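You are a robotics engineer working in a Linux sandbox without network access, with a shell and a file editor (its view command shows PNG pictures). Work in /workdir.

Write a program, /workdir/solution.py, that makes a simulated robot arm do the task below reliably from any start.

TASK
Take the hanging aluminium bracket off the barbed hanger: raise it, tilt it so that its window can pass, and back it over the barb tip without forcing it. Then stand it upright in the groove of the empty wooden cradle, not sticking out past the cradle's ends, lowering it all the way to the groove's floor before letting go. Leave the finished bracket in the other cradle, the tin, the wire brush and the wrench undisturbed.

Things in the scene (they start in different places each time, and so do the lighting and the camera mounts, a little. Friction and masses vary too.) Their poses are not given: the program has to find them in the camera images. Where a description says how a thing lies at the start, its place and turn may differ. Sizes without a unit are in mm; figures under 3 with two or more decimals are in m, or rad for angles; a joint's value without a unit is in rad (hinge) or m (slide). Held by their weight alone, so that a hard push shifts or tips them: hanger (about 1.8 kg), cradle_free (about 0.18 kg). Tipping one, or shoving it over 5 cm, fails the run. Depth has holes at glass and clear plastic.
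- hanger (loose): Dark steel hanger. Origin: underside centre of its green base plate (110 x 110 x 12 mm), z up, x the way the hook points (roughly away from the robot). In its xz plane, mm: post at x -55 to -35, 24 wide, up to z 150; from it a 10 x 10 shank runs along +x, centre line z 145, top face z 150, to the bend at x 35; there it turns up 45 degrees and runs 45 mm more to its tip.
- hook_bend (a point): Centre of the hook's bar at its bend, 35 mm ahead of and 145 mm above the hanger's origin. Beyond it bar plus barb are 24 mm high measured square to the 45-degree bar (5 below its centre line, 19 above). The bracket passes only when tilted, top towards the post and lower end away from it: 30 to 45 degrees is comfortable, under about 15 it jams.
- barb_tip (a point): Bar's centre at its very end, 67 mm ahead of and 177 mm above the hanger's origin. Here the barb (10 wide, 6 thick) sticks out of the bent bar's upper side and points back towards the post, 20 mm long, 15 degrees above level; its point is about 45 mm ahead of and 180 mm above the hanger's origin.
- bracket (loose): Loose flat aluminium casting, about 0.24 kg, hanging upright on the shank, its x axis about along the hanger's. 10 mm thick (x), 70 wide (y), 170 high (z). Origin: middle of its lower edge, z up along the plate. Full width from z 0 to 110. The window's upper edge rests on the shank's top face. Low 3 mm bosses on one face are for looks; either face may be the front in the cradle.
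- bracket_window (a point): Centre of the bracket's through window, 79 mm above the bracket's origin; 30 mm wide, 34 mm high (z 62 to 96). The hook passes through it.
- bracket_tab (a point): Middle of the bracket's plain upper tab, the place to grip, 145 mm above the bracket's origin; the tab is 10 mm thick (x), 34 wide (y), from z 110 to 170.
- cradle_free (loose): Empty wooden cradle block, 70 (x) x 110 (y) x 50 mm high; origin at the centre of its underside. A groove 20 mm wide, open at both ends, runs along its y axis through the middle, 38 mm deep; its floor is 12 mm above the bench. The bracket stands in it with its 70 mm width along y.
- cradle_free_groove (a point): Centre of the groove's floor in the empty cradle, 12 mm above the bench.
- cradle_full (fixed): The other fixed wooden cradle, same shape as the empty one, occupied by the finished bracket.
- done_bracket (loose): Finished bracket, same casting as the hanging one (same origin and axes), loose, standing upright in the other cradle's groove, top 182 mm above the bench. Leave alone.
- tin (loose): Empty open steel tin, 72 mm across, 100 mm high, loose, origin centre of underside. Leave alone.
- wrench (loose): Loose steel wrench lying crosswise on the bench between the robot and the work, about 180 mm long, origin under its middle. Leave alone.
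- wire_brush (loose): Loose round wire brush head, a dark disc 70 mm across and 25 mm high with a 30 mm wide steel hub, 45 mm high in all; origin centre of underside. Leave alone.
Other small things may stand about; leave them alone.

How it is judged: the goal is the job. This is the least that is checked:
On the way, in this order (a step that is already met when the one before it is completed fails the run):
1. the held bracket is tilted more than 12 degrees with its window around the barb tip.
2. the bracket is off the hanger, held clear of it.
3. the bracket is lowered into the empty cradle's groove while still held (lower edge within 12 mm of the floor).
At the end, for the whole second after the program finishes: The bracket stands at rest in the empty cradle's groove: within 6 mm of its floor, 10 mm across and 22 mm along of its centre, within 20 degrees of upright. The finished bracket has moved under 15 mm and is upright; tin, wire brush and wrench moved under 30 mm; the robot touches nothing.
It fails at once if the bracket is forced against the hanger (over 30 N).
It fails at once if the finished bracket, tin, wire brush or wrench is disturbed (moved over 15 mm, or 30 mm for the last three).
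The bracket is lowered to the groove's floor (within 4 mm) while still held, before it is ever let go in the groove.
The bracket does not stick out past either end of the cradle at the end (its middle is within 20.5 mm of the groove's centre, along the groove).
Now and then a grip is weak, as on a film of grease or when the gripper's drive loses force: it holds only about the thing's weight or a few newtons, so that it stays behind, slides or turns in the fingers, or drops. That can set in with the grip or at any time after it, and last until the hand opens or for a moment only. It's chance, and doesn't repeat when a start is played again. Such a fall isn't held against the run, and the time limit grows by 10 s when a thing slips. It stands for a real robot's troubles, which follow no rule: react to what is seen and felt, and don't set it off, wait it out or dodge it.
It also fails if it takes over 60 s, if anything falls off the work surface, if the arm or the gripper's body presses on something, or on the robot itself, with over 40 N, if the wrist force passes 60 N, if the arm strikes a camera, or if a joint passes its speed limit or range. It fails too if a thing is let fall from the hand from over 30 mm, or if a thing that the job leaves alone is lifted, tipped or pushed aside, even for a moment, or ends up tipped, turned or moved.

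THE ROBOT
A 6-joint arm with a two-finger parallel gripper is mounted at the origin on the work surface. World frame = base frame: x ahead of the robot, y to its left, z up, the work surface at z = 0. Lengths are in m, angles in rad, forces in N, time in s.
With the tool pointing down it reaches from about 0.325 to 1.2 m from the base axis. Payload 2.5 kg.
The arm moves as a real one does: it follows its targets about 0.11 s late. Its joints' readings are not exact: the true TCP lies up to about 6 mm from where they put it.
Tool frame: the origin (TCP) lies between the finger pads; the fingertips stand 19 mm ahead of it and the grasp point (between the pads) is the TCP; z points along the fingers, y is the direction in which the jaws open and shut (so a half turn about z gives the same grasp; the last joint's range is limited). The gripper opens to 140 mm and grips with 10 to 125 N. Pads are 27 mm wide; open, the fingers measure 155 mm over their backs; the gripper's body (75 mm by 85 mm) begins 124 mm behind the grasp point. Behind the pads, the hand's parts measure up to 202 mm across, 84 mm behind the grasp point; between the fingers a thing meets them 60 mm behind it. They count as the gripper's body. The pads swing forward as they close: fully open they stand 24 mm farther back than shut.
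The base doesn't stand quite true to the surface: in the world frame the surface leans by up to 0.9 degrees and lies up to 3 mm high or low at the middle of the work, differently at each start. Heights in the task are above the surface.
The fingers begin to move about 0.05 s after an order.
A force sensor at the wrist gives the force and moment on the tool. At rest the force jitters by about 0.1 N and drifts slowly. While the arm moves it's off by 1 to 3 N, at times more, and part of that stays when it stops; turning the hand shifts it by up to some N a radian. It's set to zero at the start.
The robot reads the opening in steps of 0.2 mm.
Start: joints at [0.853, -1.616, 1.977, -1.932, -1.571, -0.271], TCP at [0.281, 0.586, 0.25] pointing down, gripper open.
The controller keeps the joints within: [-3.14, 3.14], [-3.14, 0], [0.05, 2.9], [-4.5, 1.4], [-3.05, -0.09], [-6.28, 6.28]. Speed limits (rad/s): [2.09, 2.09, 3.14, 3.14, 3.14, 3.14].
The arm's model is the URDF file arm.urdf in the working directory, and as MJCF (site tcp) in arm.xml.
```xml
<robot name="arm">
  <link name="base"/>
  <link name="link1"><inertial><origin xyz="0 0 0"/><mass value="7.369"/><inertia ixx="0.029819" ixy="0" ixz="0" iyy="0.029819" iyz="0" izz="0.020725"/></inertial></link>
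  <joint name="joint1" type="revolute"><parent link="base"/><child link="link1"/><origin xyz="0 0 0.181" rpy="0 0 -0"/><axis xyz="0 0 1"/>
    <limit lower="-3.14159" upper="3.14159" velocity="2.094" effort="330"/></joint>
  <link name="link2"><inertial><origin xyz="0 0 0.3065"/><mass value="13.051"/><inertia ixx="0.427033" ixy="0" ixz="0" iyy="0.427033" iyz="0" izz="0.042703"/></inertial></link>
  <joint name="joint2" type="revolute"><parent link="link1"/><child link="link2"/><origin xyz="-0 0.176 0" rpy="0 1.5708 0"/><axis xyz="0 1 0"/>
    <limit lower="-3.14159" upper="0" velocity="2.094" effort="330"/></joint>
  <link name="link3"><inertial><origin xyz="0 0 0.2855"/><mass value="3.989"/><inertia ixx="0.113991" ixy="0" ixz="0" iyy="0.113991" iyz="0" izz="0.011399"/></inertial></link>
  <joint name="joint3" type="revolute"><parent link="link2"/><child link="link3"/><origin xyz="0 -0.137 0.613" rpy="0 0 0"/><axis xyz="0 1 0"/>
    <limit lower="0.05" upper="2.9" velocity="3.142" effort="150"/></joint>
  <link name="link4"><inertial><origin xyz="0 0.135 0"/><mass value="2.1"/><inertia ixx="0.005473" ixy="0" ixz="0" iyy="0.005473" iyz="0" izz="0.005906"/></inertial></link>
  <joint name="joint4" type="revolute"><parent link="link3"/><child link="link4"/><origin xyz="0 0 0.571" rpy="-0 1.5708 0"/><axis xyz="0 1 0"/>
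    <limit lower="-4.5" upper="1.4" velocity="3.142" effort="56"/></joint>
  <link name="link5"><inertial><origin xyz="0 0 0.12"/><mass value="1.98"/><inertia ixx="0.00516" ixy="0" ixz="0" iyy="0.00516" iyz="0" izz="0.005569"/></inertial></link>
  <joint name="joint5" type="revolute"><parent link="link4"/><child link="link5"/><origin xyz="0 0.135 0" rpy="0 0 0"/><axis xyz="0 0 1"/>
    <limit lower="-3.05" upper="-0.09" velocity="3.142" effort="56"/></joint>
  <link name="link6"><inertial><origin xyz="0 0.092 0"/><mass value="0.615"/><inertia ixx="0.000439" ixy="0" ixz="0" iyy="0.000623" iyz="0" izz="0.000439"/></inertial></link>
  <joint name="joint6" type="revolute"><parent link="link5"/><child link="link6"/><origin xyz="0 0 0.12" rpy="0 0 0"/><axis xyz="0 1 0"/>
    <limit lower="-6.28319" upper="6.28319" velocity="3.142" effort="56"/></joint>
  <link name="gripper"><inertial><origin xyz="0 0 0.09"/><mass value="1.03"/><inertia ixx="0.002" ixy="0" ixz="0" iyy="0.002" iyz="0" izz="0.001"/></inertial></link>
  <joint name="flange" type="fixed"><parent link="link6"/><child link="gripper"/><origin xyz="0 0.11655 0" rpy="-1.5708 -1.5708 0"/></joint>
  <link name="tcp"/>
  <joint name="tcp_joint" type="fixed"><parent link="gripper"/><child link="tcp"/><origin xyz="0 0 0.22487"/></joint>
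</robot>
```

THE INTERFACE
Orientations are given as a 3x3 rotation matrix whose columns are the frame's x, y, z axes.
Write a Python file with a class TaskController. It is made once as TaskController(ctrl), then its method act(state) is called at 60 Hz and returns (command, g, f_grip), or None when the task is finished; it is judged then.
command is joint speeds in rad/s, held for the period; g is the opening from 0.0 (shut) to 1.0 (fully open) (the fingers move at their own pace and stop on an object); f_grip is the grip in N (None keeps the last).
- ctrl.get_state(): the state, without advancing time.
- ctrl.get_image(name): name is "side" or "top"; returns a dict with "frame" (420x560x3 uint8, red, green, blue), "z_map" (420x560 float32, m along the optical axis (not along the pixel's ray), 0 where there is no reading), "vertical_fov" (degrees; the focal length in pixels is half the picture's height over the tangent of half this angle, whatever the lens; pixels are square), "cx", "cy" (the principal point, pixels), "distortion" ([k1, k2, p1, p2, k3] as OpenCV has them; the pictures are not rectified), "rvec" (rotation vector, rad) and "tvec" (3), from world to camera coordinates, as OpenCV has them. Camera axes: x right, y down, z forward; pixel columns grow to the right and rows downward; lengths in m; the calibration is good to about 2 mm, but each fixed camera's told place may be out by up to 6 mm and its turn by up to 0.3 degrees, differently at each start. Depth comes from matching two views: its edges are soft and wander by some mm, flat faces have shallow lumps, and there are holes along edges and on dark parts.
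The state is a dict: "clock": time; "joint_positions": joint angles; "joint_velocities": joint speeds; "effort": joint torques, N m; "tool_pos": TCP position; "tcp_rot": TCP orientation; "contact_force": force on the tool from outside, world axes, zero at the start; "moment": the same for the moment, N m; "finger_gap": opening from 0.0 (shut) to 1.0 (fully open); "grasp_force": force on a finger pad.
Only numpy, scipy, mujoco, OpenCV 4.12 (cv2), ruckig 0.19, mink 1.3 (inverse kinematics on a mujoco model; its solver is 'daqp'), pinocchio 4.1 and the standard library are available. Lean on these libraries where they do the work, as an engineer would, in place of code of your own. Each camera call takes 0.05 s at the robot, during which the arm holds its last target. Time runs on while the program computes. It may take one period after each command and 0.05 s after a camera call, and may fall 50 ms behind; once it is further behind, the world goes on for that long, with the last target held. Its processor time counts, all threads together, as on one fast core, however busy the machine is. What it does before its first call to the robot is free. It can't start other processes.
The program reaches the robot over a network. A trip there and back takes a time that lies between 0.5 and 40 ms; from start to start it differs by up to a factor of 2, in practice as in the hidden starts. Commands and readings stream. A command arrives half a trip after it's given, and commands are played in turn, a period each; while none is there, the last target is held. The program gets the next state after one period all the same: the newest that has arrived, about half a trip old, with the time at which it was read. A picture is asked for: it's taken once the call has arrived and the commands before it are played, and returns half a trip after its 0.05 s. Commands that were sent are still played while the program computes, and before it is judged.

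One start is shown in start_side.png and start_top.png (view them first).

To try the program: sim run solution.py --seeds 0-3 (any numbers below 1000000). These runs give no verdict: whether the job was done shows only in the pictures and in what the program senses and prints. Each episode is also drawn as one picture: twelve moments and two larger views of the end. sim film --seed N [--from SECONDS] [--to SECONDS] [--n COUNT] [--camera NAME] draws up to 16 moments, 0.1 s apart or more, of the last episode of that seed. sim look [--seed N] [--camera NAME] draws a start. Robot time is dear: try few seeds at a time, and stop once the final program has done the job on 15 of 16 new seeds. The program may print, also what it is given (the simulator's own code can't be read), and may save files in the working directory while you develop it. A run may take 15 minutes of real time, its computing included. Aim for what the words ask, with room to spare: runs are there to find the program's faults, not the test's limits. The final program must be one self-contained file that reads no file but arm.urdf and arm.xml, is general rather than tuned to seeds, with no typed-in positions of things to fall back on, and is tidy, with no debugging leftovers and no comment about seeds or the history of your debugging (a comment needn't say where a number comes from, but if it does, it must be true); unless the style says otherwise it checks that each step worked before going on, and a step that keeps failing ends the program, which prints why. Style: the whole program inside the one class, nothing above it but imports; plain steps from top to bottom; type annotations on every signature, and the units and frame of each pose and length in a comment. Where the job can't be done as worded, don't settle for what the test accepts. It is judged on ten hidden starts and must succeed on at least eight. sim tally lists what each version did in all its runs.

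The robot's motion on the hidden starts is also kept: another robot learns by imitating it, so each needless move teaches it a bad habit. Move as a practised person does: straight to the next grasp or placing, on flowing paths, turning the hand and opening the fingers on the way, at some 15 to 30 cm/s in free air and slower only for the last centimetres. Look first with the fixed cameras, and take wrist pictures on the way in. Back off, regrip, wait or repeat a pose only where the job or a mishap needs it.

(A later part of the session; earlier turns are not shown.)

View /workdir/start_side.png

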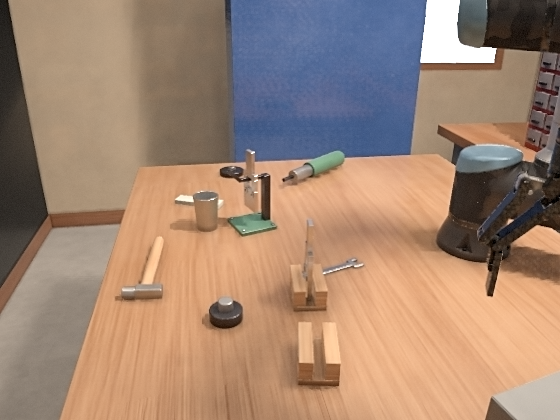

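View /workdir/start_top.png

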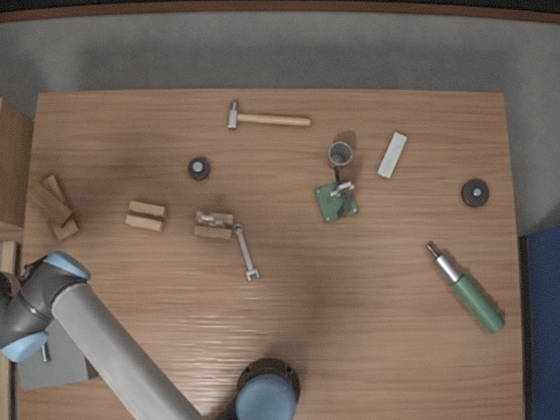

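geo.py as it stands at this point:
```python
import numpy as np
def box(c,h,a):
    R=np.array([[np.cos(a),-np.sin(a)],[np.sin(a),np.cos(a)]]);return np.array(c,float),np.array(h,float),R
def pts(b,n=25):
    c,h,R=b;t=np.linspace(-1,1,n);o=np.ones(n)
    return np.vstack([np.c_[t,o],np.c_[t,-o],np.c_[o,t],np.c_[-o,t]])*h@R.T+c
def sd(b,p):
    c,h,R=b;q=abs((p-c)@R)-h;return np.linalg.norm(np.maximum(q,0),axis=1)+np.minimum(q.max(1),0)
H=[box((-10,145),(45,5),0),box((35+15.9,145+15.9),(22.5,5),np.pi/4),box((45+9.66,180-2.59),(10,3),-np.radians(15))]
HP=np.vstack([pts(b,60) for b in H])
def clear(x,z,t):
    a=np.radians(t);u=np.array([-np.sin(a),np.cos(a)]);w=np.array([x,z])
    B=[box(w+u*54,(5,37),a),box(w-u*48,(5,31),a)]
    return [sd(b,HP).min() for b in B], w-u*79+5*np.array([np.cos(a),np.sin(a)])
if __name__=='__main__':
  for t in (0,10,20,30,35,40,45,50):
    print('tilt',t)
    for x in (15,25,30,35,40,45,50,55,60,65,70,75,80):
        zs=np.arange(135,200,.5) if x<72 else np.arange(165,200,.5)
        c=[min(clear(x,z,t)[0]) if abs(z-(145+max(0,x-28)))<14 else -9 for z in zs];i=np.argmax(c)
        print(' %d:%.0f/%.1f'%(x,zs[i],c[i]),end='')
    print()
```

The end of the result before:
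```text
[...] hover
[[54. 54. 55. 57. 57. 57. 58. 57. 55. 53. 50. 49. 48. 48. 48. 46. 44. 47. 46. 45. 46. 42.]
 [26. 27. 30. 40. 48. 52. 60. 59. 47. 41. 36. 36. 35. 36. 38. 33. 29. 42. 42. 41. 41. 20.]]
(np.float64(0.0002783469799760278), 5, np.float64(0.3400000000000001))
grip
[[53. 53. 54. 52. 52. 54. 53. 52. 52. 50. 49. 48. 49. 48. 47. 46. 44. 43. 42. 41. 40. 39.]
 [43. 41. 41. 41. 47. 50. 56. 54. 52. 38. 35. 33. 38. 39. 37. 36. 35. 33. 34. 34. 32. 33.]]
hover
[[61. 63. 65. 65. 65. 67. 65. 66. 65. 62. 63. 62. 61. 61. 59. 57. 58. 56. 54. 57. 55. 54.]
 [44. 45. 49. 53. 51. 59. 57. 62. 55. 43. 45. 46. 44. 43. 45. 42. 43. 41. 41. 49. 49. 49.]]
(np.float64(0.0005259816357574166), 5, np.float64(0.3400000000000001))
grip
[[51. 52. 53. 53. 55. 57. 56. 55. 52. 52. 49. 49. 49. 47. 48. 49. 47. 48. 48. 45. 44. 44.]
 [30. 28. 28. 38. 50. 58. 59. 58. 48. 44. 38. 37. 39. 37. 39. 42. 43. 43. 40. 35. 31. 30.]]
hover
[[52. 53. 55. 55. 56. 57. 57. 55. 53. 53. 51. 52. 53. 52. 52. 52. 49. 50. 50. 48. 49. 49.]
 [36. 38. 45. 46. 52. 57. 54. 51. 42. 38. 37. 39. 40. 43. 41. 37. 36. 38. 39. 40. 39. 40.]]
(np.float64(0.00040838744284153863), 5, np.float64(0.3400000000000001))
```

```bash
cd /workdir; cat > solution.py <<'E'
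from collections import deque
from collections.abc import Callable, Generator
from types import SimpleNamespace
from typing import Any

import cv2
import mink
import mujoco
import numpy as np
from scipy.interpolate import BSpline
from scipy.ndimage import uniform_filter1d
from scipy.optimize import approx_fprime, least_squares
from scipy.spatial.transform import Rotation


class TaskController:
    """Takes the bracket off the barbed hanger and stands it in the empty cradle.

    Units are m, rad, N and s unless a comment says otherwise. A pose is a 4x4 matrix, in the world frame
    unless a comment names another. Hanger, cradle and bracket have the frames that the task gives them.
    The bench frame is the world frame leant and shifted so that z = 0 is the work surface.
    The hand frame has its origin at the TCP, x across the jaws and z back towards the wrist.
    """

    Steps = Generator[np.ndarray, None, Any]  # yields joint targets (rad), one per period
    Way = list[tuple[np.ndarray, float]]  # control points of a path: hand pose, speed there (m/s)
    Term = Callable[[np.ndarray], np.ndarray]  # residuals as a function of the unknowns

    RATE = 60  # Hz
    JOINT_SPEED = 0.7 * np.array([2.09, 2.09, 3.14, 3.14, 3.14, 3.14])  # rad/s
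    ACCELERATION = 0.7  # m/s^2, along and across a path
    FREE_SPEED = 0.3  # m/s
    STROKE = 0.14  # m, jaws fully open
    GRIP = 40.0  # N, on the tab's faces
    EDGE_GRIP = 100.0  # N, on the narrow edges of a bracket that lies flat
    WEIGHT = 2.35  # N, of the bracket
    TRIES = 4

    WINDOW, TAB = 0.079, 0.148  # m, bracket z of the window's centre and of the place gripped
    FLOOR, RIM, HOVER = 0.012, 0.050, 0.085  # m, cradle z of the groove's floor, its rim, and the last look
    # Control points of the window's way off the hook: hanger x and z (m), tilt (degrees), speed (m/s).
    UNHOOK = [(0.022, 0.147, 15, 0.12), (0.036, 0.155, 33, 0.10), (0.048, 0.168, 40, 0.06),
              (0.062, 0.182, 40, 0.06), (0.090, 0.210, 40, 0.18)]

    # Boxes in each thing's own frame: centre x, y, z (mm), half sizes x, y, z (mm), turn about y (degrees).
    BOXES = {
        "hanger": [(0, 0, 6, 55, 55, 6, 0), (-45, 0, 81, 10, 12, 69, 0), (0, 0, 145, 35, 5, 5, 0),
                   (50.9, 0, 160.9, 22.5, 5, 5, -45), (54.7, 0, 177.4, 10, 5, 3, 15)],
        "bracket": [(0, 0, 31, 5, 35, 31, 0), (0, 25, 79, 5, 10, 17, 0), (0, -25, 79, 5, 10, 17, 0),
                    (0, 0, 103, 5, 35, 7, 0), (0, 0, 140, 5, 17, 30, 0)],
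        "cradle": [(0, 0, 6, 35, 55, 6, 0), (22.5, 0, 31, 12.5, 55, 19, 0), (-22.5, 0, 31, 12.5, 55, 19, 0)],
    }
    # The unknowns that the pictures settle, with their standard deviations beforehand (m, rad).
    UNKNOWNS = {
        "top": [0.003] * 3 + [0.0022] * 3 + [0.003],  # camera's shift and turn in its own frame, depth scale error
        "side": [0.003] * 3 + [0.0022] * 3 + [0.003],
        "bench": [0.002, 0.009, 0.009],  # height at mid-work, lean about world x and y
        "joints": [0.0025] * 6,  # true angle less reading
        "hanger": [0.03, 0.03, 0.3],  # x, y, yaw in the bench frame
        "cradle": [0.03, 0.03, 0.3],
        "bracket": [0.01] * 3 + [0.1] * 3,  # shift and turn from its seat, in its own axes, about the tab
    }
    # Maps of the bench: cell size (m), bench x and y of the first cell (m), cells along x and y.
    CELL, MAP_ORIGIN, MAP_SIZE = 0.003, np.array([0.25, -0.57]), (240, 380)

    def __init__(self, ctrl: Any) -> None:
        self.ctrl = ctrl
        cv2.setNumThreads(1)
        model = mujoco.MjModel.from_xml_path("arm.xml")
        self.arm = mink.Configuration(model)
        self.tool_task = mink.FrameTask("tcp", "site", position_cost=1.0, orientation_cost=0.3)
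        self.joint_limits = [mink.ConfigurationLimit(model, min_distance_from_limits=0.03)]
        self.hand_in_tool = self.pose(rx=np.pi / np.sqrt(2), ry=np.pi / np.sqrt(2))  # also its own inverse

        ends = np.cumsum([len(spread) for spread in self.UNKNOWNS.values()])
        self.slot = {name: slice(end - len(spread), end) for (name, spread), end in zip(self.UNKNOWNS.items(), ends)}
        self.scale = np.concatenate(list(self.UNKNOWNS.values()))
        self.belief, self.covariance = np.zeros(len(self.scale)), np.diag(self.scale ** 2)
        self.shapes = {name: self.make_shape(boxes) for name, boxes in self.BOXES.items()}
        self.support, self.seat = "hanger", np.eye(4)  # what carries the bracket; the tab's pose in that frame
        self.first_top: SimpleNamespace | None = None
        self.obstacles = np.zeros(self.MAP_SIZE, np.float32)  # m above the bench

        self.state: dict[str, Any] = {}
        self.forces: deque[np.ndarray] = deque(maxlen=3)  # N, world axes
        self.target: np.ndarray | None = None  # rad, joint target last sent
        self.trail: list[np.ndarray] = []  # rad, joint targets of the last move
        self.opening, self.grip, self.held_gap = self.STROKE, self.GRIP, 0.0  # m, N, m
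        self.steps = self.job()

    def act(self, state: dict[str, Any]) -> tuple[np.ndarray, float, float] | None:
        self.state = state
        self.forces.append(np.array(state["contact_force"]))
        if self.target is None:
            self.target = np.array(state["joint_positions"])
        target = next(self.steps, None)
        if target is None:
            return None
        speeds, self.target = (target - self.target) * self.RATE, target
        return speeds, self.opening / self.STROKE, self.grip

    # ------------------------------------------------------------------ the job

    def job(self) -> Steps:
        """A step that goes wrong raises RuntimeError; the job then goes on from wherever the bracket is."""
        home = self.aimed_hand()
        for attempt in range(self.TRIES):
            try:
                if not self.holding():
                    if attempt > 0:
                        yield from self.stand_back(home)
                    self.survey()
                    if self.support == "cradle" and self.standing():
                        break
                    yield from self.pick_up()
                yield from self.carry()
                yield from self.set_down()
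                yield from self.let_go()
                break
            except RuntimeError as mishap:
                print(f"{self.state['clock']:.1f} s: {mishap}")
        else:
            print(f"Giving up after {self.TRIES} tries.")
            return
        print(f"{self.state['clock']:.1f} s: the bracket stands in the cradle.")

    def pick_up(self) -> Steps:
        """Grips the bracket, raises it a little and checks that it came along."""
        lying = self.support == "bench"
        grasp, width = self.edge_grasp() if lying else (self.tab_grasp(), 0.010)  # hand pose; m between the pads
        self.opening, self.grip = width + 0.028, self.EDGE_GRIP if lying else self.GRIP
        way = self.arch([], [(grasp @ self.pose(z=0.04), 0.12), (grasp, 0.02 if lying else 0.05)], self.hand_points())
        if (yield from self.move(way)):
            raise RuntimeError("the hand met something on its way to the bracket")
        resting = self.support, self.seat, self.belief.copy(), self.covariance.copy()
        for _ in range(3):
            yield from self.move_fingers(width + 0.008, 0.10)
            unloaded = self.force()[2]
            yield from self.move_fingers(width - 0.010, 0.08)
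            self.opening = 0.0
            yield from self.wait(0.1)
            self.held_gap = self.gap()
            if abs(self.held_gap - width) > 0.005:
                raise RuntimeError(f"the fingers closed to {1000 * self.held_gap:.0f} mm, not on the bracket")
            self.take_in_hand(jaw_axis=int(lying))
            yield from self.move([(self.pose(z=0.02 if lying else 0.01) @ grasp, 0.08)], guarded=False)
            yield from self.wait(0.12)
            weight = unloaded - self.force()[2]
            slide = self.look_at_hand()
            if self.holding() and weight > 0.4 * self.WEIGHT and slide == 0 and self.state["grasp_force"] > self.grip / 3:
                return
            print(f"Weak grip (carrying {weight:.1f} N, slid {1000 * slide:.0f} mm): gripping again.")
            self.support, self.seat, self.belief, self.covariance = resting[:2] + tuple(a.copy() for a in resting[2:])
            yield from self.move([(grasp, 0.03)])
            yield from self.move_fingers(width + 0.028, 0.15)
            yield from self.wait(0.15)
            yield from self.move([(grasp, 0.05)])
        raise RuntimeError("the bracket will not stay in the fingers")

    def carry(self) -> Steps:
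        """Tilts the bracket over the barb if it is on the hook, and flows on to above the groove."""
        hanger = self.place("hanger")
        window = self.place("bracket") @ self.pose(z=self.WINDOW)
        to_hand = np.linalg.inv(window) @ self.place("fingers")  # the hand in the window's frame
        if self.on_hook():
            start = (np.linalg.inv(hanger) @ window)[:3, 3]
            lead = [(hanger @ self.pose(x, 0, z, ry=-np.radians(tilt)) @ to_hand, speed)
                    for x, z, tilt, speed in self.UNHOOK if x > start[0] + 0.004]
        else:
            lead = [(self.pose(z=0.04) @ self.aimed_hand(), 0.15)]
        pivot = np.linalg.inv(to_hand)[:3, 3]
        load = self.apply(np.linalg.inv(to_hand) @ self.pose(z=-self.WINDOW), self.shapes["bracket"].points[::3])
        way = self.arch(lead, [(self.over_groove(self.HOVER), 0.15)], np.vstack([load, self.hand_points()]), pivot)
        if (yield from self.move(way, pivot)):
            if self.on_hook():
                yield from self.hang_back()
                raise RuntimeError("the bracket caught on the hook")
            raise RuntimeError("the bracket met something on the way")

    def set_down(self) -> Steps:
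        """Lowers the bracket until the groove's floor takes its weight."""
        yield from self.wait(0.12)
        self.look_at_hand()
        for across in (0.0, 0.006, -0.006, 0.012, -0.012):  # m, cradle x; all but the first follow a miss
            stations = [(self.RIM + 0.010, 0.06), (self.RIM - 0.002, 0.03), (self.FLOOR + 0.016, 0.05),
                        (self.FLOOR + 0.003, 0.008), (self.FLOOR + 0.001, 0.008), (self.FLOOR - 0.006, 0.008)]
            if across:
                yield from self.move([(self.over_groove(self.RIM + 0.012, across), 0.05)], guarded=False)
            hanging = self.force()[2]
            while way := [(self.over_groove(z, across), speed) for z, speed in stations if z < self.foot_height() - 0.001]:
                touched = yield from self.move(way, threshold=3.0)
                if (yield from self.ease_off(hanging)):
                    break
                if not touched:
                    raise RuntimeError("felt no floor under the bracket")
            if self.foot_height() < self.RIM - 0.005:
                return
            print("The bracket landed on the groove's rim: shifting.")
            yield from self.move([(self.pose(z=0.008) @ self.aimed_hand(), 0.05)], guarded=False)
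        raise RuntimeError("the bracket does not enter the groove")

    def let_go(self) -> Steps:
        """Opens gently, draws the hand off the tab and checks that the bracket was left standing."""
        _, y, _ = (np.linalg.inv(self.place("cradle")) @ self.place("bracket"))[:3, 3]
        self.opening = self.held_gap - 0.001
        self.reseat("cradle", self.pose(0, y, self.FLOOR + self.TAB), [0.003, 0.003, 0.001, 0.01, 0.03, 0.03])
        yield from self.move_fingers(self.held_gap + 0.005, 0.03)
        yield from self.move_fingers(self.held_gap + 0.030, 0.20)
        yield from self.move([(self.aimed_hand() @ self.pose(z=0.08), 0.2)], guarded=False)
        view = self.photograph("side", 1)
        leans = np.radians([0, 5, -5, 9, -9, 13, -13])
        seats = [self.pose(0, y, self.FLOOR, ry=lean) @ self.pose(z=self.TAB) for lean in leans]
        self.seat, clarity = self.best_seat(view, seats, crosswise=False)
        if clarity < 0.35 or not self.standing():
            raise RuntimeError("the bracket is not seen standing upright in the groove")

    def hang_back(self) -> Steps:
        """Retraces the way along the hook until the bracket rests on it, and lets go of it there."""
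        caught = None
        for step, target in enumerate(self.trail[-7::-1]):
            yield from self.drive(target)
            caught = self.force() if step == 15 else caught
            if caught is not None and self.force()[2] - caught[2] > 4.0:
                break
        self.support = "hanger"

    def stand_back(self, home: np.ndarray) -> Steps:
        """Takes the empty hand out of the cameras' way, to the hand pose `home`."""
        self.support = "bench"
        self.opening = max(self.gap(), self.held_gap + 0.028, 0.038)
        yield from self.wait(0.3)
        clear = self.aimed_hand() @ self.pose(z=0.07)
        above = self.pose(z=max(0.02, 0.32 - clear[2, 3])) @ clear
        yield from self.move(self.arch([(clear, 0.15), (above, 0.25)], [(home, 0.2)], self.hand_points()), guarded=False)
        yield from self.wait(0.15)

    # ------------------------------------------------------------------ what is felt and believed

    def force(self) -> np.ndarray:
        """Force on the hand (N, world axes), lightly smoothed."""
        return np.mean(self.forces, axis=0)

    def gap(self) -> float:
        """Opening of the jaws (m)."""
        return self.state["finger_gap"] * self.STROKE

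    def holding(self) -> bool:
        return self.support == "fingers" and self.gap() > self.held_gap - 0.004

    def on_hook(self) -> bool:
        window = np.linalg.inv(self.place("hanger")) @ self.place("bracket") @ self.pose(z=self.WINDOW)
        x, y, z = window[:3, 3]  # m, hanger frame
        return -0.04 < x < 0.075 and abs(y) < 0.02 and 0.12 < z < 0.2

    def foot_height(self) -> float:
        """Height of the bracket's origin above the bench (m)."""
        return (np.linalg.inv(self.place("bench")) @ self.place("bracket"))[2, 3]

    def standing(self) -> bool:
        bracket = np.linalg.inv(self.place("cradle")) @ self.place("bracket")  # cradle frame
        return bracket[2, 2] > np.cos(np.radians(7)) and abs(bracket[1, 3]) < 0.016

    def place(self, thing: str, unknowns: np.ndarray | None = None) -> np.ndarray:
        """Pose of a thing for these values of the unknowns (by default, those believed)."""
        x = self.belief if unknowns is None else unknowns
        if thing == "fingers":
            return self.hand_at(self.state["joint_positions"] + x[self.slot["joints"]])
        values = x[self.slot[thing]]
        if thing == "bench":
            return self.pose(0.6, 0, *values) @ self.pose(-0.6)
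        if thing == "bracket":
            return self.place(self.support, x) @ self.seat @ self.pose(*values) @ self.pose(z=-self.TAB)
        return self.place("bench", x) @ self.pose(values[0], values[1], rz=values[2])

    def reset(self, name: str, values: Any, spread: Any) -> None:
        """Forgets some unknowns and starts them afresh, with these standard deviations."""
        slot = self.slot[name]
        self.belief[slot] = values
        self.covariance[slot, :] = self.covariance[:, slot] = 0
        self.covariance[slot, slot] = np.diag(np.square(spread))

    def reseat(self, support: str, seat: np.ndarray, spread: list[float]) -> None:
        """The bracket's tab is now at about the pose `seat` in the frame of `support`."""
        self.support, self.seat = support, seat
        self.reset("bracket", 0, spread)

    def take_in_hand(self, jaw_axis: int) -> None:
        """The jaws centre and square the bracket along its axis `jaw_axis`; otherwise it stays where it was."""
        free = np.r_[np.arange(3) != jaw_axis, np.arange(3) == jaw_axis]
        seat = np.linalg.inv(self.place("fingers")) @ self.place("bracket") @ self.pose(z=self.TAB)  # hand frame
        normal = seat[:3, jaw_axis]
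        seat[:3, :3] = Rotation.align_vectors([np.sign(normal[0]), 0, 0], normal)[0].as_matrix() @ seat[:3, :3]
        seat[0, 3] = 0

        def offset(x: np.ndarray) -> np.ndarray:
            off = np.linalg.inv(self.place("fingers", x) @ seat) @ self.place("bracket", x) @ self.pose(z=self.TAB)
            return np.r_[off[:3, 3], cv2.Rodrigues(off[:3, :3])[0].ravel()] * free

        slot, change = self.slot["bracket"], np.eye(len(self.belief))
        change[slot] = approx_fprime(self.belief, offset, 1e-4)
        self.covariance = change @ self.covariance @ change.T
        self.covariance[slot, slot] += np.diag([0.0005] * 3 + [0.004] * 3) ** 2
        self.support, self.seat, self.belief[slot] = "fingers", seat, 0
        middle = 500 * self.held_gap + 4.3  # mm, hand x of the middle of a pad
        self.shapes["fingers"] = self.make_shape([box for side in (1, -1) for box in (
            (side * middle, 0, 13.5, 3.75, 13.5, 32.5, 0), (side * (middle + 6.75), 0, 30, 3, 8, 16, 0))])

    # ------------------------------------------------------------------ looking

    def survey(self) -> None:
        """Finds bench, hanger, cradle and bracket: roughly in the top view, then by their edges in both views."""
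        top, side = self.photograph("top", 3), self.photograph("side", 1)
        benches = [self.bench_term(top), self.bench_term(side)]
        self.fit(benches, self.belief, self.covariance)
        points = self.on_bench(top, self.cloud(top, 1))
        heights = self.height_map(points)

        red, green, blue = np.moveaxis(self.colour_map(top, 0.012), -1, 0)
        paint = np.where((green > 1.12 * red) & (green > 1.03 * blue), 1, np.where(red > 1.2 * blue, 0, 0.4))
        self.find("hanger", paint, lambda x, y: (x < 0.055) * (y < 0.055), (0.067, 0.067), 45, 0.55)
        self.find("cradle", heights / self.RIM, lambda x, y: (x < 0.035) * (y < 0.055) * np.where(x < 0.01, 0.24, 1),
                  (0.045, 0.065), 90, 0.35)
        self.find_bracket(top, points)
        self.first_top = self.first_top or top

        things = ["hanger", "cradle", "bracket"]
        prior = self.belief.copy(), self.covariance
        for top_reach, side_reach in ((4, None), (1, 7), (1, 2), (0, 0), (0, 0)):  # pixels searched
            terms = benches + [self.edge_term(top, thing, things, top_reach) for thing in things]
            if side_reach is not None:
                terms += [self.edge_term(side, thing, things, side_reach) for thing in things[:1 if side_reach > 2 else 3]]
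            covariance = self.fit(terms, *prior)
        self.covariance = covariance

        def outline(thing: str) -> np.ndarray:
            in_bench = np.linalg.inv(self.place("bench")) @ self.place(thing)
            return self.height_map(self.apply(in_bench, self.shapes[thing].points))

        heights[cv2.dilate(outline("bracket"), np.ones((11, 11))) > 0] = 0
        self.obstacles = np.max([heights * (heights > 0.015), outline("hanger"), outline("cradle")], axis=0)

    def find(self, thing: str, picture: np.ndarray, pattern: Callable[[np.ndarray, np.ndarray], np.ndarray],
             extent: tuple[float, float], turn: int, tolerance: float) -> None:
        """Matches pattern(|x|, |y|) within `extent` (m, thing's frame) to a bench map, for yaws up to `turn` degrees."""
        picture = cv2.pyrDown(np.float32(picture))
        u, v = np.mgrid[-32:33, -32:33] * self.CELL
        found = []
        for yaw in np.radians(np.arange(-turn, turn, 5)):
            x, y = abs(u * np.cos(yaw) + v * np.sin(yaw)), abs(v * np.cos(yaw) - u * np.sin(yaw))
            mask = np.float32((x < extent[0]) & (y < extent[1]))[::2, ::2]
            template = cv2.pyrDown(np.float32(pattern(x, y))) * mask
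            misfit = cv2.filter2D(picture ** 2, -1, mask) - 2 * cv2.filter2D(picture, -1, template)
            least, _, (column, row), _ = cv2.minMaxLoc(misfit)
            found.append((1 + least / (template ** 2).sum(), *(self.MAP_ORIGIN + 2 * self.CELL * np.array([row, column])), yaw))
        misfit, *best = min(found)
        if self.first_top is None and misfit > tolerance:
            raise RuntimeError(f"cannot find the {thing}")
        before = self.belief[self.slot[thing]].copy()
        trusted = self.first_top is None or (misfit < tolerance and 0.008 < np.linalg.norm(best[:2] - before[:2]) < 0.06)
        self.reset(thing, best if trusted else before, self.UNKNOWNS[thing])

    def find_bracket(self, top: SimpleNamespace, points: np.ndarray) -> None:
        """Seats the bracket on the hook, in the groove or where it fell. `points`: the top view's, bench frame."""
        def tab_over(thing: str, lowest: float) -> np.ndarray | None:
            local = self.apply(np.linalg.inv(self.place(thing)) @ self.place("bench"), points[points[:, 2] > lowest])
            local = local[np.linalg.norm(local[:, :2], axis=1) < 0.075]
            return np.median(local[local[:, 2] > local[:, 2].max() - 0.02], axis=0) if len(local) > 8 else None

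        if (tab := tab_over("hanger", 0.195)) is not None:
            raised = tab[2] - 0.22 if tab[2] > 0.24 else 0.0  # m above its place on the shank
            self.reseat("hanger", self.pose(tab[0], 0, 0.054 + raised + self.TAB),
                        [0.01, 0.003, 0.0003 + raised / 4, 0.01, 0.005 if self.first_top is None else 0.05, 0.04])
        elif (tab := tab_over("cradle", 0.14)) is not None:
            self.reseat("cradle", self.pose(0, tab[1], self.FLOOR, ry=tab[0] / 0.17) @ self.pose(z=self.TAB),
                        [0.01, 0.01, 0.001, 0.01, 0.08, 0.08])
        elif self.first_top is not None:
            self.find_fallen(top)
        else:
            raise RuntimeError("cannot find the bracket")

    def find_fallen(self, top: SimpleNamespace) -> None:
        """A fallen bracket is the largest grey patch that was not in the first picture."""
        red, blue = top.colour[..., 0], top.colour[..., 2]
        changed = np.linalg.norm(top.colour - self.first_top.colour, axis=2) > 22
        grey = (red < 1.25 * blue) & (top.colour[..., 1] < 1.12 * red)
        _, labels, stats, _ = cv2.connectedComponentsWithStats(
            cv2.morphologyEx(np.uint8(changed & grey), cv2.MORPH_CLOSE, np.ones((3, 3))))
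        areas = np.r_[0, stats[1:, cv2.CC_STAT_AREA]]  # pixels
        if areas.max() < 300:
            raise RuntimeError("cannot find the bracket")
        patch = labels == areas.argmax()
        rows, columns = np.nonzero(patch & (top.depth > 0))
        rays = self.rays(top, np.c_[columns, rows])
        seen = self.on_bench(top, rays * top.depth[rows, columns, None])
        centre = seen.mean(axis=0)
        normal = np.linalg.svd(seen - centre, full_matrices=False)[2][2]
        normal *= np.sign(normal[2])
        flat = centre[2] < 0.014
        if flat:
            centre[2], normal = 0.010, np.array([0.0, 0.0, 1.0])
        eye = self.on_bench(top, np.zeros(3))
        face = eye + (seen - eye) * ((centre - eye) @ normal / ((seen - eye) @ normal))[:, None]
        centre = face.mean(axis=0)
        upward = np.linalg.svd(face - centre, full_matrices=False)[2][0]
        upward *= np.sign((((face - centre) @ upward) ** 3).sum())  # the narrow tab skews the outline its way
        seat = self.pose(*(centre - 0.005 * normal + (self.TAB - 0.072) * upward))  # its centroid is at z 0.072
        seat[:3, :3] = np.c_[normal, np.cross(upward, normal), upward]
        self.reseat("bench", seat, [0.002, 0.02, 0.02, 0.2, 0.02, 0.03] if flat else [0.006, 0.02, 0.02, 0.2, 0.1, 0.1])

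    def look_at_hand(self) -> float:
        """Ties the held bracket to the scene with a side picture. Returns how far it had slid in the fingers (m)."""
        view = self.photograph("side", 1)
        things = ["hanger", "cradle", "bracket", "fingers"]
        slot = self.slot["joints"]
        self.covariance[slot, slot] += 0.0008 ** 2 * np.eye(6)
        prior = self.belief.copy(), self.covariance
        self.fit([self.edge_term(view, "fingers", things, 5)], *prior)
        self.fit([self.edge_term(view, "fingers", things, 1)], *prior)
        slides = np.r_[0, -0.002, 0.002, 0.006:0.037:0.002]  # m towards the bracket's lower edge
        before = self.seat
        self.seat, _ = self.best_seat(view, [before @ self.pose(z=-slide) for slide in slides], crosswise=True)
        slide = float(np.linalg.norm(self.seat[:3, 3] - before[:3, 3]))
        if slide < 0.004:
            self.seat, slide = before, 0.0
        slot = self.slot["bracket"]
        if abs(before[0, 1]) > 0.5:  # held by its edges, it can sag about the jaws' axis
            self.covariance[slot, slot] += np.diag([0.001, 0, 0.001, 0, 0.03, 0]) ** 2
        for reach in (2, 0):
            terms = [self.edge_term(view, "fingers", things, 0), self.edge_term(view, "bracket", things, reach)]
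            covariance = self.fit(terms, *prior)
        self.covariance = covariance
        return slide

    def best_seat(self, view: SimpleNamespace, seats: list[np.ndarray], crosswise: bool) -> tuple[np.ndarray, float]:
        """The seat whose edges show best (the first unless clearly beaten), and how well, from 0 to 1."""
        scores = []
        for self.seat in seats:
            edges = self.edges(view, "bracket", ["hanger", "cradle", "bracket"] + [self.support] * (self.support == "fingers"), 1)
            weight = edges.weight * (abs(edges.tangents[:, 2]) < 0.5 if crosswise else 1)
            scores.append(edges.contrast[:, len(edges.steps) // 2] @ weight / max(weight.sum(), 1))
        best = np.argmax(scores + 0.05 * (np.arange(len(seats)) == 0))
        return seats[best], scores[best]

    def fit(self, terms: list[Term], mean: np.ndarray, covariance: np.ndarray) -> np.ndarray:
        """Moves the belief to the robust best fit of the terms and the prior; returns the fit's covariance."""
        whiten = np.linalg.inv(np.linalg.cholesky(covariance))

        def residuals(x: np.ndarray) -> np.ndarray:
            errors = np.concatenate([term(x) for term in terms])
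            return np.r_[np.sign(errors) * np.sqrt(np.log1p(4 * errors ** 2) / 4), whiten @ (x - mean)]

        result = least_squares(residuals, self.belief, x_scale=self.scale, max_nfev=3)
        self.belief = result.x
        return np.linalg.inv(result.jac.T @ result.jac)

    def bench_term(self, view: SimpleNamespace) -> Term:
        """Heights above the bench of depth readings that lie on it."""
        local = self.cloud(view, 10)
        x, y, z = self.on_bench(view, local).T
        local = local[(x > 0.3) & (x < 0.9) & (abs(y) < 0.5) & (abs(z) < 0.025)]
        return lambda unknowns: self.on_bench(view, local, unknowns)[:, 2] / 0.01

    def edge_term(self, view: SimpleNamespace, thing: str, things: list[str], reach: int) -> Term:
        """Distances (pixels) of a thing's edges from those in the picture, sought up to `reach` pixels away."""
        edges = self.edges(view, thing, things, int(1.5 * reach) + 3)
        rows, contrast = np.arange(len(edges.at)), edges.contrast
        shifts = np.mgrid[-reach:reach + 0.1:0.5, -reach:reach + 0.1:0.5].reshape(2, -1).T
        columns = np.rint(4 * shifts @ edges.normal.T).astype(int) + len(edges.steps) // 2
        shift = shifts[np.argmax(contrast[rows, columns] @ edges.weight * (1 - 0.002 * (shifts ** 2).sum(axis=1)))]
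        off = edges.steps - (edges.normal @ shift)[:, None]
        peaks = (contrast >= np.roll(contrast, 1, 1)) & (contrast > np.roll(contrast, -1, 1)) & (contrast > 0.2)
        merit = peaks * contrast * np.exp(-off ** 2 / 2) * (abs(off) < 1.8)
        best = merit.argmax(axis=1)
        found = merit[rows, best] > 0
        if found.sum() < 5:
            return lambda unknowns: np.zeros(0)
        hits = (edges.at + edges.steps[best, None] * edges.normal)[found]
        planes = np.cross(self.rays(view, hits), self.rays(view, hits + edges.along[found]))  # through the camera
        trust = np.sqrt(contrast[rows, best] * edges.weight)[found]
        planes *= (view.focal * trust / np.linalg.norm(planes, axis=1))[:, None]
        points = edges.points[found]

        def term(unknowns: np.ndarray) -> np.ndarray:
            seen = self.apply(self.camera(view, unknowns) @ self.place(thing, unknowns), points)
            return (seen * planes).sum(axis=1) / seen[:, 2]

        return term

    def edges(self, view: SimpleNamespace, thing: str, things: list[str], span: int) -> SimpleNamespace:
        """A thing's edge points that `things` do not hide, and the picture's contrast up to `span` pixels across each."""
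        shape, pose = self.shapes[thing], self.place(thing)
        points = self.apply(pose, shape.points)
        eye = np.linalg.inv(self.camera(view, self.belief))[:3, 3]
        visible = np.ones(len(points), bool)
        for other in things:
            to_boxes, halves = self.shapes[other].to_boxes @ np.linalg.inv(self.place(other)), self.shapes[other].halves
            for to_box, half in zip(to_boxes, halves - 1e-5):
                start = self.apply(to_box, points)
                ray = self.apply(to_box, eye) - start
                one, two = (half - start) / ray, (-half - start) / ray
                visible &= np.minimum(one, two).max(axis=1).clip(0) > np.maximum(one, two).min(axis=1)
        points, tangents = points[visible], shape.tangents[visible]
        at = self.pixels(view, points)
        along = self.pixels(view, points + 0.003 * tangents @ pose[:3, :3].T) - at
        length = np.linalg.norm(along, axis=1)
        along /= length[:, None]
        normal = along[:, ::-1] * [1, -1]
        steps = np.arange(-4 * span - 2, 4 * span + 3) / 4  # pixels
        grid = at[:, None] + steps[:, None] * normal[:, None]
        strip = np.mean([cv2.remap(view.colour, np.float32(grid + k * along[:, None]), None, cv2.INTER_CUBIC)
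                         for k in (-0.5, 0.5)], axis=0)
        slope = np.linalg.norm(strip[:, 4:] - strip[:, :-4], axis=2)
        return SimpleNamespace(points=shape.points[visible], tangents=tangents, at=at, along=along, normal=normal,
                               steps=steps[2:-2], contrast=slope / (slope + 20), weight=length / length.max())

    # ------------------------------------------------------------------ cameras and maps

    def photograph(self, name: str, count: int) -> SimpleNamespace:
        """The mean of `count` pictures, with the camera's calibration."""
        shots = [self.ctrl.get_image(name) for _ in range(count)]
        shot, depths = shots[0], np.array([shot["z_map"] for shot in shots])
        focal = shot["frame"].shape[0] / 2 / np.tan(np.radians(shot["vertical_fov"]) / 2)  # pixels
        return SimpleNamespace(
            name=name, focal=focal, lens=np.array(shot["distortion"], float), told=self.pose(*shot["tvec"], *shot["rvec"]),
            matrix=np.array([[focal, 0, shot["cx"]], [0, focal, shot["cy"]], [0, 0, 1]]),
            colour=np.mean([shot["frame"] for shot in shots], axis=0, dtype=np.float32),
            depth=depths.sum(axis=0) / np.maximum((depths > 0).sum(axis=0), 1))

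    def camera(self, view: SimpleNamespace, unknowns: np.ndarray) -> np.ndarray:
        """The world's pose in the camera's frame."""
        return self.pose(*unknowns[self.slot[view.name]][:6]) @ view.told

    def pixels(self, view: SimpleNamespace, points: np.ndarray) -> np.ndarray:
        """Columns and rows of world points."""
        seen = self.apply(self.camera(view, self.belief), points)
        return cv2.projectPoints(seen, np.zeros(3), np.zeros(3), view.matrix, view.lens)[0][:, 0]

    @staticmethod
    def rays(view: SimpleNamespace, pixels: np.ndarray) -> np.ndarray:
        """Camera-frame directions, with z = 1, through pixels (column, row)."""
        flat = cv2.undistortPoints(np.float64(pixels).reshape(-1, 1, 2), view.matrix, view.lens)[:, 0]
        return np.c_[flat, np.ones(len(flat))]

    def cloud(self, view: SimpleNamespace, stride: int) -> np.ndarray:
        """Camera-frame points of every `stride`-th depth reading."""
        rows, columns = np.array(np.nonzero(view.depth[::stride, ::stride])) * stride
        return self.rays(view, np.c_[columns, rows]) * view.depth[rows, columns, None]

    def on_bench(self, view: SimpleNamespace, local: np.ndarray, unknowns: np.ndarray | None = None) -> np.ndarray:
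        """Depth points moved from the camera's frame to the bench frame."""
        x = self.belief if unknowns is None else unknowns
        return self.apply(np.linalg.inv(self.camera(view, x) @ self.place("bench", x)), local * (1 + x[self.slot[view.name]][6]))

    def cells(self, points: np.ndarray) -> tuple[np.ndarray, np.ndarray]:
        """Map rows and columns of bench-frame points; those off the map go to its border."""
        index = np.rint((points[:, :2] - self.MAP_ORIGIN) / self.CELL).astype(int).clip(0, np.array(self.MAP_SIZE) - 1)
        return index[:, 0], index[:, 1]

    def height_map(self, points: np.ndarray) -> np.ndarray:
        """Map of the greatest height (m) of bench-frame points; empty cells take their neighbours'."""
        heights = np.full(self.MAP_SIZE, -1, np.float32)
        np.maximum.at(heights, self.cells(points), np.float32(points[:, 2]))
        heights[[0, -1]] = heights[:, [0, -1]] = 0
        return np.where(heights > -1, heights, cv2.dilate(heights, np.ones((3, 3)))).clip(0)

    def colour_map(self, view: SimpleNamespace, height: float) -> np.ndarray:
        """Map of the colours seen in the plane `height` (m) above the bench."""
        coarse = self.MAP_ORIGIN + self.CELL * np.moveaxis(np.indices(self.MAP_SIZE), 0, -1)[::4, ::4]
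        points = np.c_[coarse.reshape(-1, 2), np.full(coarse[..., 0].size, height)]
        at = np.float32(self.pixels(view, self.apply(self.place("bench"), points)).reshape(coarse.shape))
        at = cv2.warpAffine(at, 4 * np.eye(2, 3), self.MAP_SIZE[::-1], borderMode=cv2.BORDER_REPLICATE)
        return cv2.remap(view.colour, at, None, cv2.INTER_LINEAR)

    # ------------------------------------------------------------------ planning

    def tab_grasp(self) -> np.ndarray:
        """Hand pose with the pads on the faces of an upright or leaning bracket's tab."""
        support = self.place(self.support)
        grasp = self.place("bracket") @ self.pose(z=self.TAB)
        lean = (support[:3, :3].T @ grasp[:3, 2])[0]
        grasp[:3, :3] = (support @ self.pose(ry=lean))[:3, :3]
        return grasp

    def edge_grasp(self) -> tuple[np.ndarray, float]:
        """Slanting hand pose with the pads' corners on the edges of a lying bracket, and the width gripped (m)."""
        options = []
        for slant in np.radians([45, 32, 20]):  # from the plate's normal towards the tab
            for height, width in ((0.14, 0.034), (0.085, 0.070)):  # m, bracket z and width there
                corner = 0.019 * np.cos(slant) + 0.0135 * np.sin(slant)  # m from the TCP down to the pad's corner
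                grasp = (self.place("bracket") @ self.pose(corner - 0.003, 0, height + 0.005)
                         @ self.pose(ry=np.pi / 2 - slant) @ self.pose(rz=np.pi / 2))
                if grasp[0, 0] < 0:
                    grasp = grasp @ self.pose(rz=np.pi)
                self.opening = width + 0.028
                room = self.clearance([grasp, grasp @ self.pose(z=0.05)], self.hand_points(), 0.006)
                options.append((self.reachable(grasp), min(room, 0.0), -len(options), grasp, width))
        return max(options)[3:]

    def over_groove(self, height: float, across: float = 0.0) -> np.ndarray:
        """Hand pose that holds the bracket upright with its origin at cradle x `across` and cradle z `height` (m)."""
        hand = self.place("fingers")
        to_hand = np.linalg.inv(self.place("bracket")) @ hand
        options = [self.place("cradle") @ self.pose(across, 0, height, rz=turn) @ to_hand for turn in (0, np.pi)]
        return max(options, key=lambda option: (self.reachable(option), option[:3, 0] @ hand[:3, 0]))

    @staticmethod
    def reachable(hand: np.ndarray) -> bool:
        """Whether the wrist, 0.34 m behind the TCP, keeps well away from the base axis."""
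        return bool(np.linalg.norm(hand[:2, 3] + 0.34 * hand[:2, 2]) > 0.27)

    def hand_points(self) -> np.ndarray:
        """Points on the outside of fingers, knuckles and body (m, hand frame) at the ordered opening."""
        half = max(self.opening, self.held_gap * self.holding()) / 2
        levels = [(half + 0.008, 0.014, -0.019), (half + 0.015, 0.014, 0.015), (half + 0.03, 0.018, 0.05),
                  (half / 2 + 0.055, 0.02, 0.09), (0.065, 0.04, 0.124), (0.045, 0.045, 0.17), (0.05, 0.05, 0.22)]
        return np.array([(i * x, j * y, z) for x, y, z in levels for i in (-1, -0.5, 0, 0.5, 1) for j in (-1, 0, 1)
                         if abs(i) == 1 or z > 0.06])

    def clearance(self, hands: Any, body: np.ndarray, margin: float) -> float:
        """Least height (m) of the hand-frame points `body` over obstacles widened by `margin` (m), at these poses."""
        size = 2 * round(margin / self.CELL) + 1
        heights = cv2.dilate(self.obstacles, cv2.getStructuringElement(cv2.MORPH_ELLIPSE, (size, size)))
        to_bench = np.linalg.inv(self.place("bench"))
        points = np.vstack([self.apply(to_bench @ hand, body) for hand in hands])
        return float((points[:, 2] - heights[self.cells(points)]).min())

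    def arch(self, lead: Way, tail: Way, body: np.ndarray, pivot: np.ndarray = np.zeros(3)) -> Way:
        """Joins `lead` to `tail` by the lowest arch on which the hand-frame points `body` clear the obstacles."""
        first, last = lead[-1][0] if lead else self.aimed_hand(), tail[0][0]
        ends = self.coordinates([first, last], pivot)
        ways = []
        for rise in np.arange(0.05, 0.27, 0.03):  # m above the tail's first point
            up, down = 0.8 * ends[0] + 0.2 * ends[1], ends[1].copy()
            down[2] += rise
            up[2] = max(ends[0, 2], down[2])
            way = lead + [(hand, self.FREE_SPEED) for hand in self.hands(np.array([up, down]), pivot)] + tail
            curve = self.curve(way, pivot)
            samples = curve(np.linspace(max(len(lead) - 0.5, 0), len(lead) + 1.9, 40))
            room = self.clearance(self.hands(samples, pivot), body, 0.02)
            if room > 0.02:
                return way
            ways.append((round(room, 2), -rise, way))
        return max(ways)[2]

    def curve(self, way: Way, pivot: np.ndarray) -> BSpline:
        """Quadratic spline from the present target, steered by the way's points: coordinates and squared speed."""
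        controls = np.c_[self.coordinates([self.aimed_hand()] + [hand for hand, _ in way], pivot),
                         np.square([way[0][1]] + [speed for _, speed in way])]
        degree = min(2, len(way))
        return BSpline(np.pad(np.arange(len(controls) - degree + 1.0), degree, mode="edge"), controls, degree)

    @staticmethod
    def coordinates(hands: list[np.ndarray], pivot: np.ndarray) -> np.ndarray:
        """World position (m) of the hand-frame point `pivot`, and the hand's yaw, pitch and roll (rad), per pose."""
        hands = np.array(hands)
        angles = np.unwrap(Rotation.from_matrix(hands[:, :3, :3]).as_euler("ZYX"), axis=0)
        return np.c_[hands[:, :3, 3] + hands[:, :3, :3] @ pivot, angles]

    @staticmethod
    def hands(coordinates: np.ndarray, pivot: np.ndarray) -> np.ndarray:
        """Hand poses back from such coordinates."""
        hands = np.tile(np.eye(4), (len(coordinates), 1, 1))
        hands[:, :3, :3] = Rotation.from_euler("ZYX", coordinates[:, 3:6]).as_matrix()
        hands[:, :3, 3] = coordinates[:, :3] - hands[:, :3, :3] @ pivot
        return hands

    # ------------------------------------------------------------------ moving

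    def move(self, way: Way, pivot: np.ndarray = np.zeros(3), guarded: bool = True, threshold: float = 4.5) -> Steps:
        """Follows a way from rest to rest. Stops and returns True if the force jumps by over `threshold` (N)."""
        curve = self.curve(way, pivot)
        samples = curve(np.linspace(0, curve.t[-1], 240))
        strides = np.diff(samples[:, :6], axis=0) * [1, 1, 1, 0.2, 0.2, 0.2]  # a radian counts as 0.2 m
        lengths = np.linalg.norm(strides, axis=1) + 1e-9
        distance = np.r_[0, np.cumsum(lengths)]
        bend = np.linalg.norm(np.diff(strides / lengths[:, None], axis=0), axis=1) / lengths[1:] + 1e-9  # 1/m
        squared = np.r_[0, np.minimum(samples[1:-1, 6], 1.5 * self.ACCELERATION / bend), 0]
        speeds = np.sqrt((squared + 2 * self.ACCELERATION * abs(distance - distance[:, None])).min(axis=1))
        times = np.r_[0, np.cumsum(2 * lengths / (speeds[1:] + speeds[:-1]))]
        ticks = np.arange(-3, times[-1] * self.RATE + 4) / self.RATE
        path = uniform_filter1d(np.array([np.interp(ticks, times, column) for column in samples.T]).T, 7, axis=0, mode="nearest")

        self.trail = []
        initial = usual = self.force()
        for hand, speed in zip(self.hands(path, pivot), np.interp(ticks - 0.11, times, speeds)):
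            if self.support == "fingers" and guarded and not self.holding():
                raise RuntimeError("the bracket slipped out of the fingers")
            usual = usual + (self.force() - usual).clip(-0.05, 0.05)  # follows the sensor's slow errors
            if guarded and (np.linalg.norm(self.force() - usual) > threshold + 15 * speed
                            or np.linalg.norm(self.force() - initial) > 16):
                yield from self.drive(np.array(self.state["joint_positions"]))
                return True
            yield from self.drive(self.solve(hand))
            self.trail.append(self.target)
        return False

    def ease_off(self, hanging: float) -> Steps:
        """Yields until a support takes just the bracket's weight; returns whether one does. `hanging`: z force before (N)."""
        hand = self.aimed_hand()
        yield from self.wait(0.12)
        for tick in range(self.RATE):
            excess = self.force()[2] - hanging - self.WEIGHT
            if tick > 6 and abs(excess) < 0.8:
                return True
            hand[2, 3] += 0.0003 * excess / self.RATE
            yield from self.drive(self.solve(hand))
        return self.force()[2] - hanging > 0.5 * self.WEIGHT

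    def move_fingers(self, opening: float, speed: float) -> Steps:
        """Brings the ordered opening to `opening` (m) at `speed` (m/s)."""
        for self.opening in np.linspace(self.opening, opening, 2 + int(abs(opening - self.opening) / speed * self.RATE))[1:]:
            yield self.target

    def wait(self, seconds: float) -> Steps:
        for _ in range(round(seconds * self.RATE)):
            yield self.target

    def drive(self, target: np.ndarray) -> Steps:
        """Goes to a joint target (rad) in one period, or in as many as the joints' speed limits need."""
        periods = 1 + int((abs(target - self.target) * self.RATE / self.JOINT_SPEED).max())
        yield from np.linspace(self.target, target, periods + 1)[1:]

    def solve(self, hand: np.ndarray) -> np.ndarray:
        """Joint target (rad) near the present one that puts the hand at this pose."""
        offsets = self.belief[self.slot["joints"]]
        self.arm.update(self.target + offsets)
        self.tool_task.set_target(mink.SE3.from_matrix(hand @ self.hand_in_tool))
        for _ in range(2):
            step = mink.solve_ik(self.arm, [self.tool_task], 1.0, "daqp", damping=1e-6, limits=self.joint_limits)
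            self.arm.integrate_inplace(step, 1.0)
        return self.arm.q - offsets

    def hand_at(self, joints: np.ndarray) -> np.ndarray:
        """Hand pose at these true joint angles (rad)."""
        data = self.arm.data
        data.qpos[:] = joints
        mujoco.mj_kinematics(self.arm.model, data)
        tool = np.eye(4)
        tool[:3, :3], tool[:3, 3] = data.site("tcp").xmat.reshape(3, 3), data.site("tcp").xpos
        return tool @ self.hand_in_tool

    def aimed_hand(self) -> np.ndarray:
        """Hand pose at the joint target last sent."""
        return self.hand_at(self.target + self.belief[self.slot["joints"]])

    # ------------------------------------------------------------------ geometry

    @staticmethod
    def pose(x: float = 0, y: float = 0, z: float = 0, rx: float = 0, ry: float = 0, rz: float = 0) -> np.ndarray:
        """Pose from a position (m) and a rotation vector (rad)."""
        pose = np.eye(4)
        if rx or ry or rz:
            pose[:3, :3] = cv2.Rodrigues(np.array([rx, ry, rz], float))[0]
        pose[:3, 3] = x, y, z
        return pose

    @staticmethod
    def apply(pose: np.ndarray, points: np.ndarray) -> np.ndarray:
        """Points (m) given in the pose's frame, in the frame that the pose is given in."""
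        return points @ pose[:3, :3].T + pose[:3, 3]

    def make_shape(self, boxes: list[tuple[float, ...]]) -> SimpleNamespace:
        """Points 6 mm apart on the outer edges of a union of boxes, with the edges' directions (m, thing's frame)."""
        frames = [self.pose(*np.array(box[:3]) / 1000, ry=np.radians(box[6])) for box in boxes]
        halves = np.array(boxes)[:, 3:6] / 1000
        points, tangents, probes = [], [], []
        for frame, half in zip(frames, halves):
            for axis in range(3):
                along, a, b = np.roll(np.eye(3), -axis, axis=0)
                quadrants = np.array([a + b, a - b, b - a, -a - b])
                count = max(1, int(2 * half[axis] / 0.006) - 1)
                line = 0.006 * np.outer(np.arange(count) - (count - 1) / 2, along)
                local = (quadrants[:, None] * half + line).reshape(-1, 3)
                points.append(self.apply(frame, local))
                tangents.append(np.tile(frame[:3, axis], (len(local), 1)))
                probes.append(self.apply(frame, local[:, None] + 0.0005 * quadrants))
        to_boxes, probes = np.linalg.inv(frames), np.vstack(probes)
        filled = np.any([(abs(self.apply(to_box, probes)) < half).all(axis=-1) for to_box, half in zip(to_boxes, halves)], axis=0)
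        outer = filled.sum(axis=1) == 1  # of the four quadrants round an outer edge, only one is solid
        return SimpleNamespace(to_boxes=to_boxes, halves=halves, points=np.vstack(points)[outer], tangents=np.vstack(tangents)[outer])
E
cat > dev.py <<'E'
import sys,pickle,time,os,numpy as np
sys.path.insert(0,'/workdir')
import solution
np.set_printoptions(precision=1,suppress=True,linewidth=200)
class TaskController(solution.TaskController):
    FAULT=None
    def __init__(s,ctrl):
        super().__init__(ctrl);s.log=[];s.pics=[];s.tag='';s.t0=0;s.fault_t=None
        for n in ('pick_up','carry','set_down','let_go','stand_back','hang_back'):
            def w(*a,f=getattr(s,n),n=n):
                s.tag=n;s.t0=s.state['clock'];return (yield from f(*a))
            setattr(s,n,w)
    def snap(s): return dict(state=s.state,belief=s.belief.copy(),support=s.support,seat=s.seat.copy(),shapes=dict(s.shapes),covariance=s.covariance.copy())
    def photograph(s,n,c):
        v=super().photograph(n,c);s.pics.append([s.tag,v,s.snap(),None]);return v
    def rel(s,a):
        T=np.linalg.inv(s.place(a))@s.place('bracket');return (T@s.pose(z=.079 if a=='hanger' else 0))[:3,3]*1e3
    def survey(s):
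        super().survey();s.pics[-1][3]=s.pics[-2][3]=s.snap()
        print(' survey',s.support,'H',s.belief[s.slot['hanger']]*1e3,'C',s.belief[s.slot['cradle']]*1e3,'B',s.rel(s.support))
    def look_at_hand(s):
        a='hanger' if s.on_hook() else 'cradle';b=s.rel(a);r=super().look_at_hand();s.pics[-1][3]=s.snap()
        print(' look',a,b,'->',s.rel(a),'slide',r,'F',s.force(),'grasp %.0f'%s.state['grasp_force']);return r
    def best_seat(s,v,seats,crosswise):
        r=super().best_seat(v,seats,crosswise);s.seat=r[0];s.pics[-1][3]=s.snap()
        i=[k is r[0] for k in seats].index(True)
        if i or not crosswise: print(' seat',i,'%.2f'%r[1])
        return r
    def ease_off(s,h):
        t=s.state['clock'];r=yield from super().ease_off(h);print(' ease',r,s.rel('cradle'),s.force(),'%.2fs'%(s.state['clock']-t));return r
    def inject(s,r): return r
    def act(s,st):
        r=super().act(st)
        if r is None:
            n='data/d_%d.pkl'%(time.time_ns()//1000%10**11);pickle.dump((s.log,s.pics),open(n,'wb'));print(' ',n);return r
        s.log.append((s.tag,st,s.target,s.opening));return s.inject(r)
E
cat > off.py <<'E'
import sys,time,pickle,cv2,numpy as np,dev
class C:
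    def __init__(s,d): s.d=d;s.i=0
    def get_image(s,n): s.i+=1;return s.d[n][s.i%3]
for k in range(8):
    d=pickle.load(open(f'data/s{k}.pkl','rb'));t=dev.TaskController(C(d));t0=time.process_time();t.act(d['state']);print(time.process_time()-t0)
    t0=time.process_time()
    for i in range(20): t.act(d['state'])
print((time.process_time()-t0)/20)
# clearance of the unhook curve
import geo
from scipy.interpolate import BSpline
for x0 in (-12,0,12,17,28):
    c=np.array([(x0,143,0)]+[(x*1e3,z*1e3,a) for x,z,a,_ in t.UNHOOK if x*1e3>x0+4]+[(130,215,30)])
    sp=BSpline(np.pad(np.arange(len(c)-1.),2,mode='edge'),c,2);p=sp(np.linspace(0,len(c)-2.5,200))
    r=[geo.clear(*q) for q in p];cl=np.array([q[0] for q in r]);ft=np.array([q[1] for q in r])
    print(x0,cl.min(0),p[cl.argmin(0)].ravel(),'foot x max below 103:',ft[ft[:,1]-7<103,0].max())
E
OMP_NUM_THREADS=1 OPENBLAS_NUM_THREADS=1 python off.py
```

```text
 survey hanger H [ 463.6 -198.2 -385.4] C [681.  -24.2 185.3] B [ -6.7   0.2 133. ]
0.5454276379999999
 survey hanger H [530.2  52.3 110.5] C [575.5 255.4  20.7] B [ -5.2  -0.1 133. ]
0.5736199609999999
 survey hanger H [ 509.2  323.6 -219.2] C [ 673.7   52.8 -354.3] B [  6.4  -0.5 133. ]
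0.5340682529999998
 survey hanger H [ 403.1 -291.7 -282.2] C [478.3  32.6 375.9] B [  9.1   0.4 133. ]
0.5774582330000002
 survey hanger H [ 519.5  181.6 -319.1] C [ 538.2  -91.6 -266.3] B [ 10.7  -0.2 133. ]
0.561438205
 survey hanger H [ 549.2   61.6 -108.2] C [ 556.4 -306.  -209.4] B [ -7.5  -0.3 133. ]
0.5407242089999995
 survey hanger H [ 475.3 -327.2  -84.1] C [ 543.7  309.9 -137.7] B [ 10.9   2.  133. ]
0.5766422139999996
 survey hanger H [ 433.2 -307.  -235.6] C [553.1 120.6 259.4] B [  3.9  -0.5 133. ]
0.5057050950000006
0.0002270471000000107
-12 [4.3 3.5] [ 49.6 169.5  39.4  35.9 155.8  31.8] foot x max below 103: 101.77064419557092
0 [4.3 3.5] [ 49.6 169.5  39.4  35.9 155.8  31.8] foot x max below 103: 101.77064419557092
12 [4.3 3.5] [ 49.6 169.5  39.4  35.9 155.8  31.8] foot x max below 103: 101.77064419557092
17 [4.3 3.5] [ 49.6 169.5  39.4  35.9 155.8  31.8] foot x max below 103: 101.77064419557092
28 [4.3 4. ] [ 49.6 169.5  39.4  37.1 155.7  29.4] foot x max below 103: 101.89575241750407
```

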